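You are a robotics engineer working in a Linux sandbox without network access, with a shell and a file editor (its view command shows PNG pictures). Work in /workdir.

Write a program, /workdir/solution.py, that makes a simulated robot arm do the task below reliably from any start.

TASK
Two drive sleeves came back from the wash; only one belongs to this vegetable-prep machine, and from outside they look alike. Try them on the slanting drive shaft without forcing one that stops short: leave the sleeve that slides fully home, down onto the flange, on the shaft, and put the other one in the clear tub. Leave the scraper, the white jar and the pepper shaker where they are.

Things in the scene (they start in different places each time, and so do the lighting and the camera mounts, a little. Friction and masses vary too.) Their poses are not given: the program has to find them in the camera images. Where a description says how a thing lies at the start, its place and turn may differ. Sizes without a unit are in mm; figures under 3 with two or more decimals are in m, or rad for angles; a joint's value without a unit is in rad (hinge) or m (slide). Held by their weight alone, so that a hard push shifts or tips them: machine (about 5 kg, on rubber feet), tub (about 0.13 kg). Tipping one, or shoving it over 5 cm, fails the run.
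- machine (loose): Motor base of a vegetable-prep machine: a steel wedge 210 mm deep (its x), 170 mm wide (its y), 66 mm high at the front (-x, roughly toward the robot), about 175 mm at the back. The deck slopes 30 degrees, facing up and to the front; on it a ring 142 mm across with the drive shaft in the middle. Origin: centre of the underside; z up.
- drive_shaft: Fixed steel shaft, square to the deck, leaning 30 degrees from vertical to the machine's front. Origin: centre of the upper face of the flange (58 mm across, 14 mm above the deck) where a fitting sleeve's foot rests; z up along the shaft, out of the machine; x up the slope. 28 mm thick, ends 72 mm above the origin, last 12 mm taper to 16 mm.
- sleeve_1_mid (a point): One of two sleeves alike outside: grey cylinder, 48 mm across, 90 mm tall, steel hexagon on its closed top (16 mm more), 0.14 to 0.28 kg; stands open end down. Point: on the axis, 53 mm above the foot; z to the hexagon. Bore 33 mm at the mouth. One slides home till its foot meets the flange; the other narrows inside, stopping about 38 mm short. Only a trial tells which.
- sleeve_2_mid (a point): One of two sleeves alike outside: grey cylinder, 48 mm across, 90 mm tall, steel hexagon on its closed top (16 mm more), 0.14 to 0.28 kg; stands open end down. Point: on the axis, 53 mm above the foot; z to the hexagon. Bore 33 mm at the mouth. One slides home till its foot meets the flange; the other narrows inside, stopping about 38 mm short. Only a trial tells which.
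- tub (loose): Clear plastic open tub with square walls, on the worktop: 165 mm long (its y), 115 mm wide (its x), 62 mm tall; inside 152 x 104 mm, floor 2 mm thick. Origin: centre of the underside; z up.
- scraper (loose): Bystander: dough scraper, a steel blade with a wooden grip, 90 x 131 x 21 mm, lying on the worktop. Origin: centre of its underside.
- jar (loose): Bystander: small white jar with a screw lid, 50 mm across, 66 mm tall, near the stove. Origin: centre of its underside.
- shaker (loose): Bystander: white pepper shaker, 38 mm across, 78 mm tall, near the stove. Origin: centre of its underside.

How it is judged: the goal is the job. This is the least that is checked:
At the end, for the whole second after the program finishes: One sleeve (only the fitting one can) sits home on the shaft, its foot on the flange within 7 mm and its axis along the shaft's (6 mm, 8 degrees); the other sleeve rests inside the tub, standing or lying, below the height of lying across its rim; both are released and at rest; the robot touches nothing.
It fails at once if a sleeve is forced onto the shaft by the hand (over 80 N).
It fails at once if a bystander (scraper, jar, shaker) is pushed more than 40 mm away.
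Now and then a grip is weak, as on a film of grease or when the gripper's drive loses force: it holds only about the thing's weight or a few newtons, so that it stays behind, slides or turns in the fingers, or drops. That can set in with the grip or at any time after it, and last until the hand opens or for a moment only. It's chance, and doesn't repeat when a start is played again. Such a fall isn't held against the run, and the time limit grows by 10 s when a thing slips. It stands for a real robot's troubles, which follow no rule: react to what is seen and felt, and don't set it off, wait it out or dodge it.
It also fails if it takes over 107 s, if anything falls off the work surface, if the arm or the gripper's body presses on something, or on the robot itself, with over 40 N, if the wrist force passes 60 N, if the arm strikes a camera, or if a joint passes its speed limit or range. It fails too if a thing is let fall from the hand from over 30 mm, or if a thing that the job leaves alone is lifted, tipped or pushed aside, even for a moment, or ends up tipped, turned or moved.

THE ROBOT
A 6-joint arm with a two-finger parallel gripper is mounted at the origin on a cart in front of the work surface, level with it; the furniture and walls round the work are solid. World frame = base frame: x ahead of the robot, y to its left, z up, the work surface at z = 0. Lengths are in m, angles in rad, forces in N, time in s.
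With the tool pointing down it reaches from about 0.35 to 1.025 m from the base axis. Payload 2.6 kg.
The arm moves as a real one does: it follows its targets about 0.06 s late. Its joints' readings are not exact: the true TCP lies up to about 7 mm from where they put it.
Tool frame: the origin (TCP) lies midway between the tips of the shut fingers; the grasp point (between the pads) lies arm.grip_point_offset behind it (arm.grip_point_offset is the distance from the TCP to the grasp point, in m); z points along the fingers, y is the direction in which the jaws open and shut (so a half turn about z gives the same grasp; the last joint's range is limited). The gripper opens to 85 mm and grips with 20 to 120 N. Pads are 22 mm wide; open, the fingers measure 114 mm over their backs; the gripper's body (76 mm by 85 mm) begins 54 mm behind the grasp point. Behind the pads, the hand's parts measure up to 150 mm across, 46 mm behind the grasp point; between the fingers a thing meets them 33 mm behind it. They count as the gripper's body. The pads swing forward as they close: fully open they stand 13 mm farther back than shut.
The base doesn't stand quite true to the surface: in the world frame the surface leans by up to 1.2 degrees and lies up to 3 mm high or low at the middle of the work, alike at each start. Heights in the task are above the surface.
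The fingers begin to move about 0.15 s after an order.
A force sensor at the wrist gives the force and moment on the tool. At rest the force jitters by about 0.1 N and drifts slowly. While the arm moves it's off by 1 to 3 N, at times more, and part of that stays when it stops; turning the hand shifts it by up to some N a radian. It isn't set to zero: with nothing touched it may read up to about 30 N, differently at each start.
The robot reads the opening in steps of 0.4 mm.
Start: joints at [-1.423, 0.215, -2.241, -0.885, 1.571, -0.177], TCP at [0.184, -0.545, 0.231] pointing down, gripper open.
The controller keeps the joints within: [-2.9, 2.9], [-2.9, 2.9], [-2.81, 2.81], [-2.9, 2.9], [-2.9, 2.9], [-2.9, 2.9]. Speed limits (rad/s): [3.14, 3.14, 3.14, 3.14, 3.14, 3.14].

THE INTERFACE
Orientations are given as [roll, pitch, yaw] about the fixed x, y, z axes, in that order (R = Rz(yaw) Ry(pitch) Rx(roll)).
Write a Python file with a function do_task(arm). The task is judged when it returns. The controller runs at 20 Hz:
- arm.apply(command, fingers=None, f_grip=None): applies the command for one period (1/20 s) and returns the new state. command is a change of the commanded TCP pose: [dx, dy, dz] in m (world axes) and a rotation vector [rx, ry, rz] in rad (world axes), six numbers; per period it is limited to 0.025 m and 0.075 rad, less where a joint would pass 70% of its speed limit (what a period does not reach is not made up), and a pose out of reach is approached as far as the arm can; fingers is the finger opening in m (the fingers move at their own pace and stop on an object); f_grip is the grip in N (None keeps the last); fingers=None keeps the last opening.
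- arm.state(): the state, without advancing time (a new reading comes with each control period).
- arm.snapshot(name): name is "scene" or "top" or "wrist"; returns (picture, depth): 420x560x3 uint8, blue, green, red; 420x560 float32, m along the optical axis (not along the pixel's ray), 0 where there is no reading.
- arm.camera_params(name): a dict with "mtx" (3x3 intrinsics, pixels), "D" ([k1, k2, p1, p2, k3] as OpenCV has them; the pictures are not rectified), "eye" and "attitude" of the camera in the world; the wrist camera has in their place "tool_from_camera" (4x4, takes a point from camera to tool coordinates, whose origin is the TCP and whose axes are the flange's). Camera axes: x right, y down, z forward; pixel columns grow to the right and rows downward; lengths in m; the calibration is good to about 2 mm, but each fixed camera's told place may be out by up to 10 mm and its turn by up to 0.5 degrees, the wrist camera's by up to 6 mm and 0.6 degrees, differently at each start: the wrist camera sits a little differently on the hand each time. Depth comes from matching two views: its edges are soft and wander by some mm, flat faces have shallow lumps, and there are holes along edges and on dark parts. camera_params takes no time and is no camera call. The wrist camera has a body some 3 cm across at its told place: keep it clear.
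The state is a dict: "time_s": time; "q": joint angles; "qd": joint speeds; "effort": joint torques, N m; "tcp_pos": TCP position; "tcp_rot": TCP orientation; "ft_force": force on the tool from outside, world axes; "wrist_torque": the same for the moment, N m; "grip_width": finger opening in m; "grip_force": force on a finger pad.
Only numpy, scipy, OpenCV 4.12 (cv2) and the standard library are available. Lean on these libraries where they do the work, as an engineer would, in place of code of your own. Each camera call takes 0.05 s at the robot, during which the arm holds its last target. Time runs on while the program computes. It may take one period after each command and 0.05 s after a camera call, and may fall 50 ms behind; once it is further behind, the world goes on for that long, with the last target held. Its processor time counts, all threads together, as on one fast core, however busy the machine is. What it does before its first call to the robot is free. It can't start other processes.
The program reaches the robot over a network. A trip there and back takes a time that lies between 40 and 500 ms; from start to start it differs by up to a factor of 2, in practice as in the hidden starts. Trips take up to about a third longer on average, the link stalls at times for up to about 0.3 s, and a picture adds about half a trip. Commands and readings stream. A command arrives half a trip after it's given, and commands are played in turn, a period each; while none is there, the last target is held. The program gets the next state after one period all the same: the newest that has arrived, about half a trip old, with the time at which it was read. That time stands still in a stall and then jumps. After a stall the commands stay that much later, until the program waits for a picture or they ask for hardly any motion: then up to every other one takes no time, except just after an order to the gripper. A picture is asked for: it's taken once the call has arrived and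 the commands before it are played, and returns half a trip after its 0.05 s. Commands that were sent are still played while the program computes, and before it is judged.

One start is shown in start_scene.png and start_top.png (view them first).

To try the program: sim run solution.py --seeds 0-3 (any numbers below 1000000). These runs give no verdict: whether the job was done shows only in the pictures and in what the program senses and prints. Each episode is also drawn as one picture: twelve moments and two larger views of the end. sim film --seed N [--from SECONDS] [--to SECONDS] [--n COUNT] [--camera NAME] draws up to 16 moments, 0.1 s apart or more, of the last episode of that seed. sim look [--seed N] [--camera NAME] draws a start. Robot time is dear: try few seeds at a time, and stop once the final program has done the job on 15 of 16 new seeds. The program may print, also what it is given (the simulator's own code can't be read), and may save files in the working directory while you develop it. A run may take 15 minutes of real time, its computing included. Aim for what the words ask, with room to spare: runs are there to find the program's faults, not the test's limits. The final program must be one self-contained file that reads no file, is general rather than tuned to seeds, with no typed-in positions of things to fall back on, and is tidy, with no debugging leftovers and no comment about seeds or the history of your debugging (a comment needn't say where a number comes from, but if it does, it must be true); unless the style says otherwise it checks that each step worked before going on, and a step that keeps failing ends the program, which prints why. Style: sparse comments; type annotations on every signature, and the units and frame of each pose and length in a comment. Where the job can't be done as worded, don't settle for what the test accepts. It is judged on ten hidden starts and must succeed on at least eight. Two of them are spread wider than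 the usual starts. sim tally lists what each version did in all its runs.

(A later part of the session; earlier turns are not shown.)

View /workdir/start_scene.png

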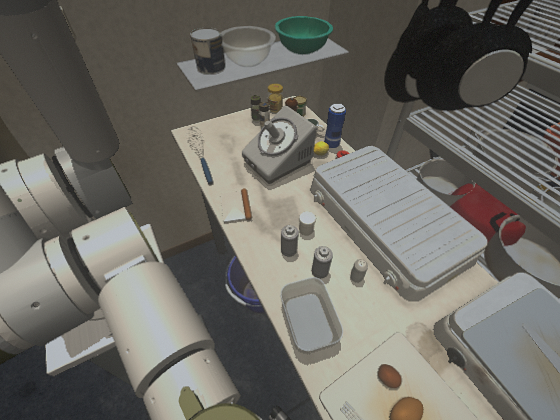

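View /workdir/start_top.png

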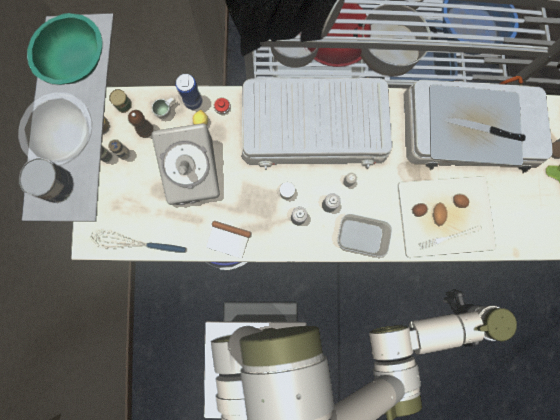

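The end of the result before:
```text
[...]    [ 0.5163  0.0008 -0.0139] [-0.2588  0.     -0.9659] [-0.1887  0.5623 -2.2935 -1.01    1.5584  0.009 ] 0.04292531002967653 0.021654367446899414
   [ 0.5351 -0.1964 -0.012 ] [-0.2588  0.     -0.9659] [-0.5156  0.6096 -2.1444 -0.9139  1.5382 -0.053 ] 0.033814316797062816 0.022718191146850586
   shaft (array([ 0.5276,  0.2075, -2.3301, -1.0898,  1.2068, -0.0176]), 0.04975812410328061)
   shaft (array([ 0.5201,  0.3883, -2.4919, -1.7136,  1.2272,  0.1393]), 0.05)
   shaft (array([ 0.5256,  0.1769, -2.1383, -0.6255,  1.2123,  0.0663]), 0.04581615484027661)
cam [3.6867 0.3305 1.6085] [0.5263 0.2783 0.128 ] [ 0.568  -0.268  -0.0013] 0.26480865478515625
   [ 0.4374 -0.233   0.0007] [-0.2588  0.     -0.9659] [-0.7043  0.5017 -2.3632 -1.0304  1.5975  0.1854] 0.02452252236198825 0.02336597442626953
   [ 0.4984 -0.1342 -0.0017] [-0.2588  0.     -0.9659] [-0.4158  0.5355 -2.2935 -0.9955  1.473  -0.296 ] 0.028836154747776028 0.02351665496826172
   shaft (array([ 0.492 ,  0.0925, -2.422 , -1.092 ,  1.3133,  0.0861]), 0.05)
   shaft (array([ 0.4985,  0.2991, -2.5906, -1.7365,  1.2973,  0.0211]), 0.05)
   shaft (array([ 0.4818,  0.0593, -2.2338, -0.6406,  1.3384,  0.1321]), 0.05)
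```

```bash
cd /workdir; mkdir -p logs; cat > mk.py <<'E'
import sys
extra=open(sys.argv[1]).read() if len(sys.argv)>1 else ""
open('dev.py','w').write(open('solution.py').read()+'''
import pickle, os, traceback
_do=do_task
class Rec:
    def __init__(s,arm): s.a=arm; s.log=[]; s.pics=[]; s.grip_point_offset=arm.grip_point_offset; s.notes=[]
    def state(s): return s.a.state()
    def camera_params(s,n): return s.a.camera_params(n)
    def apply(s,c,f=None,g=None):
        st=s.a.apply(c,f,g); s.log.append((np.array(c),f,st)); return st
    def snapshot(s,n):
        r=s.a.snapshot(n); s.pics.append((n,r,s.a.state(),len(s.log))); return r
REC=None
def _wrap(cls,name,fmt):
    f=getattr(cls,name)
    def g(self,*a,**k):
        i=len(REC.log); t=REC.a.state()["time_s"]; r="exc"
        try:
            r=f(self,*a,**k); return r
        finally:
            REC.notes.append((name,t,REC.a.state()["time_s"],i,len(REC.log),fmt(self,a,r)))
    setattr(cls,name,g)
def _h(j):
    if j.held is None: return "empty"
    ax=j.held.mapped(j.robot.pose); L=transform(np.linalg.inv(j.shaft.frame()),np.array([ax.origin,ax.at(.072)]))*1000
    return f"grasp {(j.held.at(GRASP_HEIGHT)*1000).round(1)} dir {j.held.direction.round(3)} vs shaft {L[0].round(1)} {L[1,:2].round(1)} shaft {(j.shaft.origin*1000).round(1)}"
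_wrap(Job,"check_grip",lambda j,a,r:f"{r} "+_h(j))
for _n in ("pick","line_up","set_down","withdraw","travel","recover"): _wrap(Job,_n,lambda j,a,r:"")
_wrap(Job,"release",lambda j,a,r:f"{a[0].rest} gap {a[0].rest and j.shaft.height(a[0].rest.origin)} tub {a[0].rest and transform(np.linalg.inv(j.tub),a[0].rest.origin)}")
_wrap(Robot,"press",lambda j,a,r:f"{r}")
def do_task(arm):
    global REC
    np.set_printoptions(suppress=True,precision=4,linewidth=200)
    REC=Rec(arm)
    try: _do(REC)
    except Exception: print(traceback.format_exc())
    finally:
        k=len(os.listdir("/workdir/logs")); f=open(f"/workdir/logs/r{k}.pkl","wb"); print("log",k)
        pickle.dump(dict(log=REC.log,pics=REC.pics,notes=REC.notes,cam={n:arm.camera_params(n) for n in ("top","wrist")}),f)
'''+extra)
E
cat > show.py <<'E'
import pickle,sys,numpy as np
np.set_printoptions(suppress=True,precision=1,linewidth=200)
d=pickle.load(open(f'logs/r{sys.argv[1]}.pkl','rb'))
for n,t0,t1,i,j,txt in d['notes']:
    print(f"{t0:5.1f}-{t1:5.1f} {n} {txt}")
    if n=='press' and len(sys.argv)>2:
        L=d['log'][i:j+16];p0=L[0][2]['tcp_pos'];f0=L[0][2]['ft_force'];c=np.zeros(3);u=L[0][0][:3]/np.linalg.norm(L[0][0][:3])
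        for k,(cm,f,s) in enumerate(L):
            c=c+cm[:3];dp=s['tcp_pos']-p0;F=s['ft_force']-f0
            if k%4==0 or k>len(L)-26: print(f"     {s['time_s']:.2f} cmd {c@u*1e3:.1f} read {dp@u*1e3:.1f} lat {(dp-(dp@u)*u)*1e3} Fax {-F@u:.1f} Flat {F-(F@u)*u} w {s['grip_width']*1e3:.1f} {s['grip_force']:.0f}")
E
python3 mk.py; time sim run dev.py --seeds 0; python3 show.py 0 v
```

```text
seed 0: ran (51.13 s, 0.42 s of it while the program computed)
  peaks (forces smoothed over 0.04 s; joint_speed as a share of its limit): {'wrist_N': 35.7, 'joint_speed': 0.34}
  printed:
    17.2 s, sleeve 2 stops 37 mm short
    28.4 s, sleeve 2 is in the tub
    49.6 s, sleeve 1 is home on the shaft
    Done.
    log 0
seed 0 drawn, picture: /workdir/pics/film_8_0.png
1 run
  1.1-  2.7 travel 
  7.3-  7.3 check_grip False grasp [ -0.3  -0.3 -19.1] dir [-0.26   0.    -0.966] vs shaft [-212.2 -389.7    2.8] [-177.2 -387.3] shaft [579.9 208.1 131.8]
  1.0-  7.3 pick 
  7.3-  7.3 withdraw 
  7.3-  9.6 travel 
 10.6- 10.6 check_grip False grasp [ -0.3  -0.3 -19.1] dir [-0.258 -0.    -0.966] vs shaft [ -0.6   0.4 101.8] [-0.4  0.5] shaft [579.9 208.1 131.8]
 12.3- 12.3 check_grip False grasp [ -0.4  -0.3 -19. ] dir [-0.26  -0.003 -0.966] vs shaft [-0.3 -0.7 78.4] [-0.4 -0.5] shaft [577.3 215.9 132.4]
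  7.3- 12.8 line_up 
 12.8- 16.2 press True
     12.90 cmd 1.0 read 0.0 lat [0. 0. 0.] Fax 0.0 Flat [0. 0. 0.] w 46.7 52
     13.10 cmd 5.0 read -1.0 lat [0.6 0.5 0.4] Fax -0.0 Flat [0.3 0.3 0.2] w 46.7 52
     13.28 cmd 9.0 read -1.0 lat [0.8 0.3 0.5] Fax 0.7 Flat [ 0.1 -0.5 -0. ] w 46.7 52
     13.50 cmd 11.8 read 4.3 lat [0.6 0.1 0.3] Fax 0.4 Flat [-0.1  0.4 -0. ] w 46.7 52
     13.70 cmd 15.8 read 8.8 lat [0.4 0.  0.2] Fax -0.2 Flat [-0.1 -0.3 -0.1] w 46.7 52
     13.83 cmd 19.8 read 10.5 lat [0.9 0.4 0.6] Fax 0.5 Flat [-0.1 -0.2 -0.1] w 46.7 52
     14.09 cmd 23.8 read 16.0 lat [0.8 0.3 0.4] Fax 0.6 Flat [-0.2  0.3 -0.1] w 46.7 52
     14.30 cmd 27.8 read 20.2 lat [0.8 0.3 0.5] Fax 0.3 Flat [0.  0.2 0. ] w 46.7 52
     14.46 cmd 31.8 read 23.3 lat [0.8 0.3 0.5] Fax 0.1 Flat [ 0.  -0.2 -0. ] w 46.7 52
     14.69 cmd 33.8 read 28.0 lat [0.8 0.2 0.4] Fax -0.3 Flat [-0.   0.3  0. ] w 46.7 52
     14.86 cmd 34.2 read 30.9 lat [0.9 0.2 0.5] Fax 0.2 Flat [-0.2 -0.2 -0.1] w 46.7 52
     15.10 cmd 35.8 read 33.2 lat [0.8 0.4 0.5] Fax 0.9 Flat [0.4 0.4 0.3] w 46.7 52
     15.25 cmd 37.4 read 33.2 lat [1.2 0.4 0.7] Fax 0.8 Flat [0.5 0.1 0.3] w 46.7 52
     15.48 cmd 38.8 read 35.2 lat [0.9 0.5 0.5] Fax 0.6 Flat [-0.2 -0.  -0.1] w 46.7 52
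     15.69 cmd 40.4 read 36.8 lat [0.8 0.3 0.4] Fax -0.2 Flat [ 0.3 -0.1  0.1] w 46.7 52
     15.83 cmd 41.6 read 37.6 lat [0.9 0.3 0.5] Fax 0.3 Flat [0.2 0.3 0.1] w 46.7 52
     15.88 cmd 42.0 read 37.9 lat [0.9 0.2 0.5] Fax 0.3 Flat [0.  0.1 0. ] w 46.7 52
     15.95 cmd 42.3 read 38.5 lat [0.8 0.1 0.5] Fax 0.8 Flat [-0.2  0.  -0.1] w 46.7 52
     16.00 cmd 42.7 read 38.9 lat [0.8 0.  0.5] Fax 1.3 Flat [-0.3 -0.5 -0.2] w 46.7 52
     16.03 cmd 43.1 read 39.2 lat [ 0.8 -0.   0.4] Fax 1.4 Flat [-0.2 -1.  -0.2] w 46.7 52
     16.08 cmd 43.5 read 39.6 lat [ 0.8 -0.1  0.4] Fax 1.9 Flat [-0.4 -1.4 -0.3] w 46.7 52
     16.15 cmd 43.9 read 40.1 lat [ 0.8 -0.2  0.4] Fax 3.4 Flat [-1.  -2.1 -0.7] w 46.7 52
     16.20 cmd 44.3 read 40.4 lat [ 0.9 -0.2  0.5] Fax 6.0 Flat [-1.5 -2.7 -1. ] w 46.7 52
     16.25 cmd 41.3 read 40.6 lat [ 1.  -0.2  0.6] Fax 9.4 Flat [-2.  -3.  -1.3] w 46.7 52
     16.29 cmd 41.3 read 40.8 lat [ 1.1 -0.1  0.6] Fax 12.1 Flat [-2.7 -3.2 -1.7] w 46.7 53
     16.34 cmd 41.3 read 40.9 lat [ 1.2 -0.1  0.7] Fax 15.4 Flat [-3.4 -3.6 -2.2] w 46.7 53
     16.36 cmd 41.3 read 41.0 lat [ 1.3 -0.1  0.7] Fax 16.6 Flat [-3.7 -3.7 -2.3] w 46.7 53
     16.40 cmd 41.3 read 41.1 lat [ 1.4 -0.   0.8] Fax 19.7 Flat [-4.6 -4.1 -2.9] w 46.7 53
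     16.47 cmd 41.3 read 41.3 lat [1.6 0.  0.9] Fax 24.4 Flat [-5.4 -4.3 -3.3] w 46.7 54
     16.52 cmd 41.3 read 41.5 lat [1.7 0.1 1. ] Fax 28.1 Flat [-6.1 -4.4 -3.7] w 46.7 54
     16.59 cmd 41.3 read 41.5 lat [1.7 0.1 1. ] Fax 22.3 Flat [-5.9 -4.3 -3.6] w 46.7 54
     16.65 cmd 41.3 read 41.3 lat [ 1.5 -0.   0.8] Fax 12.3 Flat [-5.4 -3.9 -3.3] w 46.7 53
     16.70 cmd 41.3 read 41.3 lat [ 1.5 -0.   0.9] Fax 15.2 Flat [-5.3 -3.7 -3.2] w 46.7 53
     16.75 cmd 41.3 read 41.3 lat [ 1.5 -0.   0.9] Fax 14.4 Flat [-5.4 -3.7 -3.2] w 46.7 53
     17.23 cmd 41.3 read 41.3 lat [ 1.5 -0.   0.9] Fax 14.5 Flat [-5.2 -4.  -3.2] w 46.7 53
     17.28 cmd 41.3 read 41.3 lat [ 1.5 -0.   0.9] Fax 14.5 Flat [-5.2 -3.8 -3.2] w 46.7 53
     17.32 cmd 40.8 read 41.3 lat [ 1.5 -0.   0.9] Fax 14.4 Flat [-5.3 -3.9 -3.2] w 46.7 53
     17.38 cmd 39.6 read 41.3 lat [ 1.5 -0.   0.9] Fax 14.5 Flat [-5.2 -3.9 -3.2] w 46.7 53
     17.43 cmd 38.0 read 41.3 lat [ 1.5 -0.   0.9] Fax 14.5 Flat [-5.3 -3.9 -3.2] w 46.7 53
     17.48 cmd 35.7 read 41.3 lat [ 1.5 -0.   0.9] Fax 14.5 Flat [-5.3 -3.7 -3.2] w 46.7 53
 17.2- 17.2 check_grip False grasp [ -0.3  -0.2 -19.1] dir [-0.238 -0.    -0.971] vs shaft [-0.1 -0.6 37.4] [ 1.2 -0.3] shaft [577.5 216.2 132.5]
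 19.4- 19.4 check_grip False grasp [ -0.3  -0.2 -19. ] dir [-0.258 -0.002 -0.966] vs shaft [  0.6   0.3 102.9] [0.7 0.2] shaft [577.5 216.2 132.5]
 17.2- 19.4 withdraw 
 19.4- 21.6 travel 
 22.7- 22.7 check_grip False grasp [ -0.3  -0.3 -19. ] dir [-0.26  -0.    -0.966] vs shaft [ -38.2 -486.1   23.4] [  -2.  -481.3] shaft [577.5 216.2 132.5]
 23.9- 25.7 press True
     24.01 cmd nan read nan lat [nan nan nan] Fax nan Flat [nan nan nan] w 46.7 52
     24.06 cmd nan read nan lat [nan nan nan] Fax nan Flat [nan nan nan] w 46.7 52
     24.39 cmd nan read nan lat [nan nan nan] Fax nan Flat [nan nan nan] w 46.7 52
     24.62 cmd nan read nan lat [nan nan nan] Fax nan Flat [nan nan nan] w 46.7 52
     24.82 cmd nan read nan lat [nan nan nan] Fax nan Flat [nan nan nan] w 46.7 52
     25.01 cmd nan read nan lat [nan nan nan] Fax nan Flat [nan nan nan] w 46.7 52
     25.22 cmd nan read nan lat [nan nan nan] Fax nan Flat [nan nan nan] w 46.7 52
     25.24 cmd nan read nan lat [nan nan nan] Fax nan Flat [nan nan nan] w 46.7 52
     25.27 cmd nan read nan lat [nan nan nan] Fax nan Flat [nan nan nan] w 46.7 52
     25.32 cmd nan read nan lat [nan nan nan] Fax nan Flat [nan nan nan] w 46.7 52
     25.41 cmd nan read nan lat [nan nan nan] Fax nan Flat [nan nan nan] w 46.7 52
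     25.47 cmd nan read nan lat [nan nan nan] Fax nan Flat [nan nan nan] w 46.7 52
     25.51 cmd nan read nan lat [nan nan nan] Fax nan Flat [nan nan nan] w 46.7 52
     25.53 cmd nan read nan lat [nan nan nan] Fax nan Flat [nan nan nan] w 46.7 52
     25.58 cmd nan read nan lat [nan nan nan] Fax nan Flat [nan nan nan] w 46.7 52
     25.67 cmd nan read nan lat [nan nan nan] Fax nan Flat [nan nan nan] w 46.7 53
     25.71 cmd nan read nan lat [nan nan nan] Fax nan Flat [nan nan nan] w 46.7 52
     25.76 cmd nan read nan lat [nan nan nan] Fax nan Flat [nan nan nan] w 46.7 53
     25.78 cmd nan read nan lat [nan nan nan] Fax nan Flat [nan nan nan] w 46.7 53
     25.78 cmd nan read nan lat [nan nan nan] Fax nan Flat [nan nan nan] w 46.7 53
     25.78 cmd nan read nan lat [nan nan nan] Fax nan Flat [nan nan nan] w 46.7 53
     25.78 cmd nan read nan lat [nan nan nan] Fax nan Flat [nan nan nan] w 46.7 53
     25.98 cmd nan read nan lat [nan nan nan] Fax nan Flat [nan nan nan] w 46.7 54
     26.02 cmd nan read nan lat [nan nan nan] Fax nan Flat [nan nan nan] w 46.7 53
     26.08 cmd nan read nan lat [nan nan nan] Fax nan Flat [nan nan nan] w 46.7 53
     26.17 cmd nan read nan lat [nan nan nan] Fax nan Flat [nan nan nan] w 55.2 0
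     26.22 cmd nan read nan lat [nan nan nan] Fax nan Flat [nan nan nan] w 62.6 0
     26.26 cmd nan read nan lat [nan nan nan] Fax nan Flat [nan nan nan] w 68.4 0
     26.32 cmd nan read nan lat [nan nan nan] Fax nan Flat [nan nan nan] w 71.8 0
     26.37 cmd nan read nan lat [nan nan nan] Fax nan Flat [nan nan nan] w 72.1 0
     26.40 cmd nan read nan lat [nan nan nan] Fax nan Flat [nan nan nan] w 72.1 0
     26.45 cmd nan read nan lat [nan nan nan] Fax nan Flat [nan nan nan] w 72.1 0
 25.7- 28.4 release Axis(origin=array([ 0.543 , -0.2717,  0.0063]), direction=array([-0.003 ,  0.0087,  1.    ])) gap -0.0666173471114736 tub [ 0.0037 -0.0014  0.0032]
 19.4- 28.4 set_down 
 28.4- 29.5 travel 
 34.0- 34.0 check_grip False grasp [ -0.   -0.1 -20. ] dir [-0.263  0.001 -0.965] vs shaft [-180.2 -313.3  -10.2] [-145.2 -309.6] shaft [577.5 216.2 132.5]
 28.4- 34.0 pick 
 34.0- 34.0 withdraw 
 34.0- 36.0 travel 
 37.1- 37.1 check_grip False grasp [ -0.1  -0.2 -19.9] dir [-0.261  0.003 -0.965] vs shaft [ -0.5   0.1 101.7] [-0.3  0. ] shaft [577.5 216.2 132.5]
 38.7- 38.7 check_grip False grasp [ -0.1  -0.1 -20. ] dir [-0.263 -0.    -0.965] vs shaft [-0.2 -0.1 78.7] [-0.4  0.1] shaft [577.6 217.3 132.6]
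 34.0- 39.2 line_up 
 39.2- 45.8 press True
     39.28 cmd 1.0 read 0.0 lat [0. 0. 0.] Fax 0.0 Flat [0. 0. 0.] w 46.7 52
     39.48 cmd 5.0 read -0.5 lat [ 0.7 -0.8  0.3] Fax 0.0 Flat [-0.1  0.  -0. ] w 46.7 52
     39.67 cmd 9.0 read -0.2 lat [ 1.2 -1.1  0.6] Fax 0.8 Flat [0.3 0.3 0.2] w 46.7 52
     39.87 cmd 12.8 read 4.6 lat [ 1.  -1.3  0.5] Fax 0.2 Flat [ 0.1 -0.1  0.1] w 46.7 52
     40.09 cmd 16.8 read 9.9 lat [ 0.5 -1.3  0.2] Fax -0.1 Flat [-0.4 -0.3 -0.2] w 46.7 52
     40.27 cmd 20.8 read 12.9 lat [ 0.7 -1.2  0.3] Fax 0.6 Flat [0.  0.1 0. ] w 46.7 52
     40.49 cmd 24.8 read 17.6 lat [ 0.6 -1.2  0.3] Fax 0.0 Flat [ 0.3 -0.1  0.2] w 46.7 52
     40.67 cmd 28.8 read 21.1 lat [ 0.6 -1.2  0.3] Fax 0.3 Flat [ 0.3 -0.2  0.2] w 46.7 52
     40.87 cmd 32.8 read 25.1 lat [ 0.6 -1.1  0.3] Fax 0.5 Flat [-0.2  0.3 -0.1] w 46.7 52
     41.08 cmd 33.8 read 29.4 lat [ 0.6 -1.2  0.3] Fax 0.4 Flat [ 0.1 -0.   0.1] w 46.7 52
     41.26 cmd 34.6 read 32.9 lat [ 0.6 -1.2  0.3] Fax 0.2 Flat [ 0.5 -0.1  0.3] w 46.7 52
     41.49 cmd 36.2 read 33.7 lat [ 0.2 -1.3  0.1] Fax -0.4 Flat [-0.4 -0.  -0.2] w 46.7 52
     41.62 cmd 37.8 read 33.7 lat [ 0.9 -1.1  0.4] Fax -0.1 Flat [0.  0.1 0. ] w 46.7 52
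     41.88 cmd 39.3 read 36.0 lat [ 0.6 -1.1  0.2] Fax 0.0 Flat [ 0.2 -0.1  0.1] w 46.7 52
     42.05 cmd 40.9 read 37.2 lat [ 0.6 -1.1  0.3] Fax -0.3 Flat [ 0.  -0.1 -0. ] w 46.7 52
     42.29 cmd 42.5 read 39.1 lat [ 0.6 -1.3  0.3] Fax 0.0 Flat [ 0.2 -0.4  0.1] w 46.7 52
     42.48 cmd 44.1 read 40.7 lat [ 0.6 -1.3  0.3] Fax 0.2 Flat [ 0.2 -0.5  0.1] w 46.7 52
     42.66 cmd 45.7 read 42.1 lat [ 0.6 -1.2  0.3] Fax -0.0 Flat [ 0.3 -0.2  0.2] w 46.7 52
     42.85 cmd 47.3 read 43.6 lat [ 0.6 -1.2  0.3] Fax 0.3 Flat [0.4 0.1 0.2] w 46.7 52
     43.08 cmd 48.9 read 45.4 lat [ 0.6 -1.1  0.3] Fax 0.4 Flat [ 0.2 -0.1  0.1] w 46.7 52
     43.28 cmd 52.3 read 47.0 lat [ 0.6 -1.1  0.3] Fax 0.4 Flat [ 0.2 -0.1  0.1] w 46.7 52
     43.47 cmd 56.3 read 48.5 lat [ 0.6 -1.1  0.3] Fax 0.0 Flat [-0.1 -0.1 -0.1] w 46.7 52
     43.66 cmd 60.3 read 52.0 lat [ 0.6 -1.2  0.3] Fax 0.5 Flat [ 0.1 -0.1  0. ] w 46.7 52
     43.88 cmd 64.3 read 56.4 lat [ 0.6 -1.2  0.3] Fax 0.0 Flat [ 0.3 -0.4  0.1] w 46.7 52
     44.07 cmd 67.8 read 60.2 lat [ 0.6 -1.2  0.3] Fax 0.0 Flat [ 0.  -0.7 -0. ] w 46.7 52
     44.29 cmd 71.8 read 63.6 lat [ 0.9 -1.2  0.4] Fax 0.2 Flat [ 0. -0.  0.] w 46.7 52
     44.42 cmd 72.8 read 66.3 lat [ 0.4 -1.2  0.2] Fax 0.0 Flat [-0.4  0.1 -0.2] w 46.7 52
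     44.66 cmd 73.6 read 70.7 lat [ 0.6 -1.3  0.3] Fax 0.2 Flat [ 0.4 -0.3  0.2] w 46.7 52
     44.85 cmd 75.2 read 72.4 lat [ 0.6 -1.3  0.2] Fax 0.5 Flat [0.3 0.3 0.2] w 46.7 52
     45.08 cmd 76.8 read 73.0 lat [ 0.9 -1.3  0.4] Fax 0.1 Flat [ 0.2 -0.7  0.1] w 46.7 52
     45.28 cmd 78.4 read 74.9 lat [ 0.6 -1.1  0.3] Fax 0.0 Flat [-0.1  0.1 -0.1] w 46.7 52
     45.39 cmd 79.5 read 75.5 lat [ 0.7 -1.   0.3] Fax 0.4 Flat [ 0.  -0.2 -0. ] w 46.7 52
     45.44 cmd 79.8 read 75.9 lat [ 0.6 -1.   0.3] Fax 0.0 Flat [-0.1 -0.4 -0.1] w 46.7 52
     45.51 cmd 80.2 read 76.5 lat [ 0.6 -1.   0.3] Fax 0.2 Flat [-0.1 -0.4 -0.1] w 46.7 52
     45.56 cmd 80.6 read 76.9 lat [ 0.6 -1.   0.3] Fax 0.3 Flat [-0.1 -0.5 -0.1] w 46.7 52
     45.56 cmd 81.0 read 76.9 lat [ 0.6 -1.   0.3] Fax 0.3 Flat [-0.1 -0.5 -0.1] w 46.7 52
     45.68 cmd 81.2 read 77.9 lat [ 0.6 -1.   0.3] Fax 0.3 Flat [-0.2 -0.1 -0.1] w 46.7 52
     45.73 cmd 81.6 read 78.4 lat [ 0.6 -1.2  0.3] Fax 0.5 Flat [ 0.1 -0.   0.1] w 46.7 52
     45.79 cmd 82.0 read 78.6 lat [ 0.7 -1.1  0.3] Fax 6.0 Flat [-1.4 -0.4 -0.8] w 46.7 52
     45.83 cmd 79.4 read 78.6 lat [ 0.9 -1.1  0.5] Fax 9.7 Flat [-1.7 -0.4 -1. ] w 46.7 53
     45.88 cmd 79.4 read 78.7 lat [ 1.  -1.   0.5] Fax 12.7 Flat [-2.6 -0.6 -1.5] w 46.7 53
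     45.93 cmd 79.4 read 78.7 lat [ 1.2 -0.9  0.6] Fax 18.8 Flat [-4.1 -0.8 -2.4] w 46.7 53
     45.98 cmd 79.4 read 78.8 lat [ 1.3 -0.9  0.7] Fax 24.3 Flat [-5.7 -1.7 -3.3] w 46.7 54
     46.01 cmd 79.4 read 78.8 lat [ 1.3 -0.9  0.7] Fax 26.6 Flat [-6.2 -1.8 -3.6] w 46.7 54
     46.02 cmd 79.4 read 78.8 lat [ 1.4 -0.9  0.7] Fax 27.7 Flat [-6.5 -2.  -3.8] w 46.7 54
     46.08 cmd 79.4 read 78.9 lat [ 1.4 -0.9  0.7] Fax 31.5 Flat [-7.5 -2.6 -4.4] w 46.7 55
     46.15 cmd 79.4 read 79.0 lat [ 1.5 -0.8  0.8] Fax 38.2 Flat [-8.7 -3.1 -5.1] w 46.7 55
     46.22 cmd 79.4 read 78.9 lat [ 1.5 -0.9  0.8] Fax 25.7 Flat [-7.8 -2.8 -4.6] w 46.7 54
     46.27 cmd 79.4 read 78.8 lat [ 1.5 -0.9  0.8] Fax 26.8 Flat [-8.  -2.8 -4.7] w 46.7 54
     46.34 cmd 79.4 read 78.8 lat [ 1.5 -0.9  0.8] Fax 26.5 Flat [-8.3 -2.6 -4.8] w 46.7 54
     46.85 cmd 79.4 read 78.8 lat [ 1.5 -0.9  0.8] Fax 26.2 Flat [-8.2 -2.8 -4.8] w 46.7 54
     46.92 cmd 79.4 read 78.8 lat [ 1.5 -0.9  0.8] Fax 26.2 Flat [-8.2 -2.7 -4.8] w 46.7 54
     46.97 cmd 79.4 read 78.8 lat [ 1.5 -0.9  0.8] Fax 26.2 Flat [-8.2 -2.7 -4.8] w 46.7 54
     46.98 cmd 79.4 read 78.8 lat [ 1.5 -0.9  0.8] Fax 26.2 Flat [-8.1 -2.7 -4.8] w 46.7 54
     47.03 cmd 79.4 read 78.8 lat [ 1.5 -0.9  0.8] Fax 26.2 Flat [-8.1 -2.7 -4.8] w 46.7 54
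     47.12 cmd 79.4 read 78.8 lat [ 1.5 -0.9  0.8] Fax 26.1 Flat [-8.1 -2.9 -4.8] w 46.7 54
 46.9- 46.9 check_grip False grasp [ -0.2  -0.1 -20.1] dir [-0.257 -0.002 -0.967] vs shaft [1.1 0.  0.1] [1.2 0.1] shaft [578.1 216.3 133. ]
 46.9- 49.6 release Axis(origin=array([0.5766, 0.2161, 0.1324]), direction=array([-0.4927, -0.0521,  0.8686])) gap 0.00026879786105787873 tub [-0.0266  0.4866  0.1294]

real	0m56.286s
user	0m0.027s
sys	0m0.004s
/workdir/show.py:7: RuntimeWarning: invalid value encountered in divide
  L=d['log'][i:j+16];p0=L[0][2]['tcp_pos'];f0=L[0][2]['ft_force'];c=np.zeros(3);u=L[0][0][:3]/np.linalg.norm(L[0][0][:3])
```

View /workdir/pics/film_8_0.png

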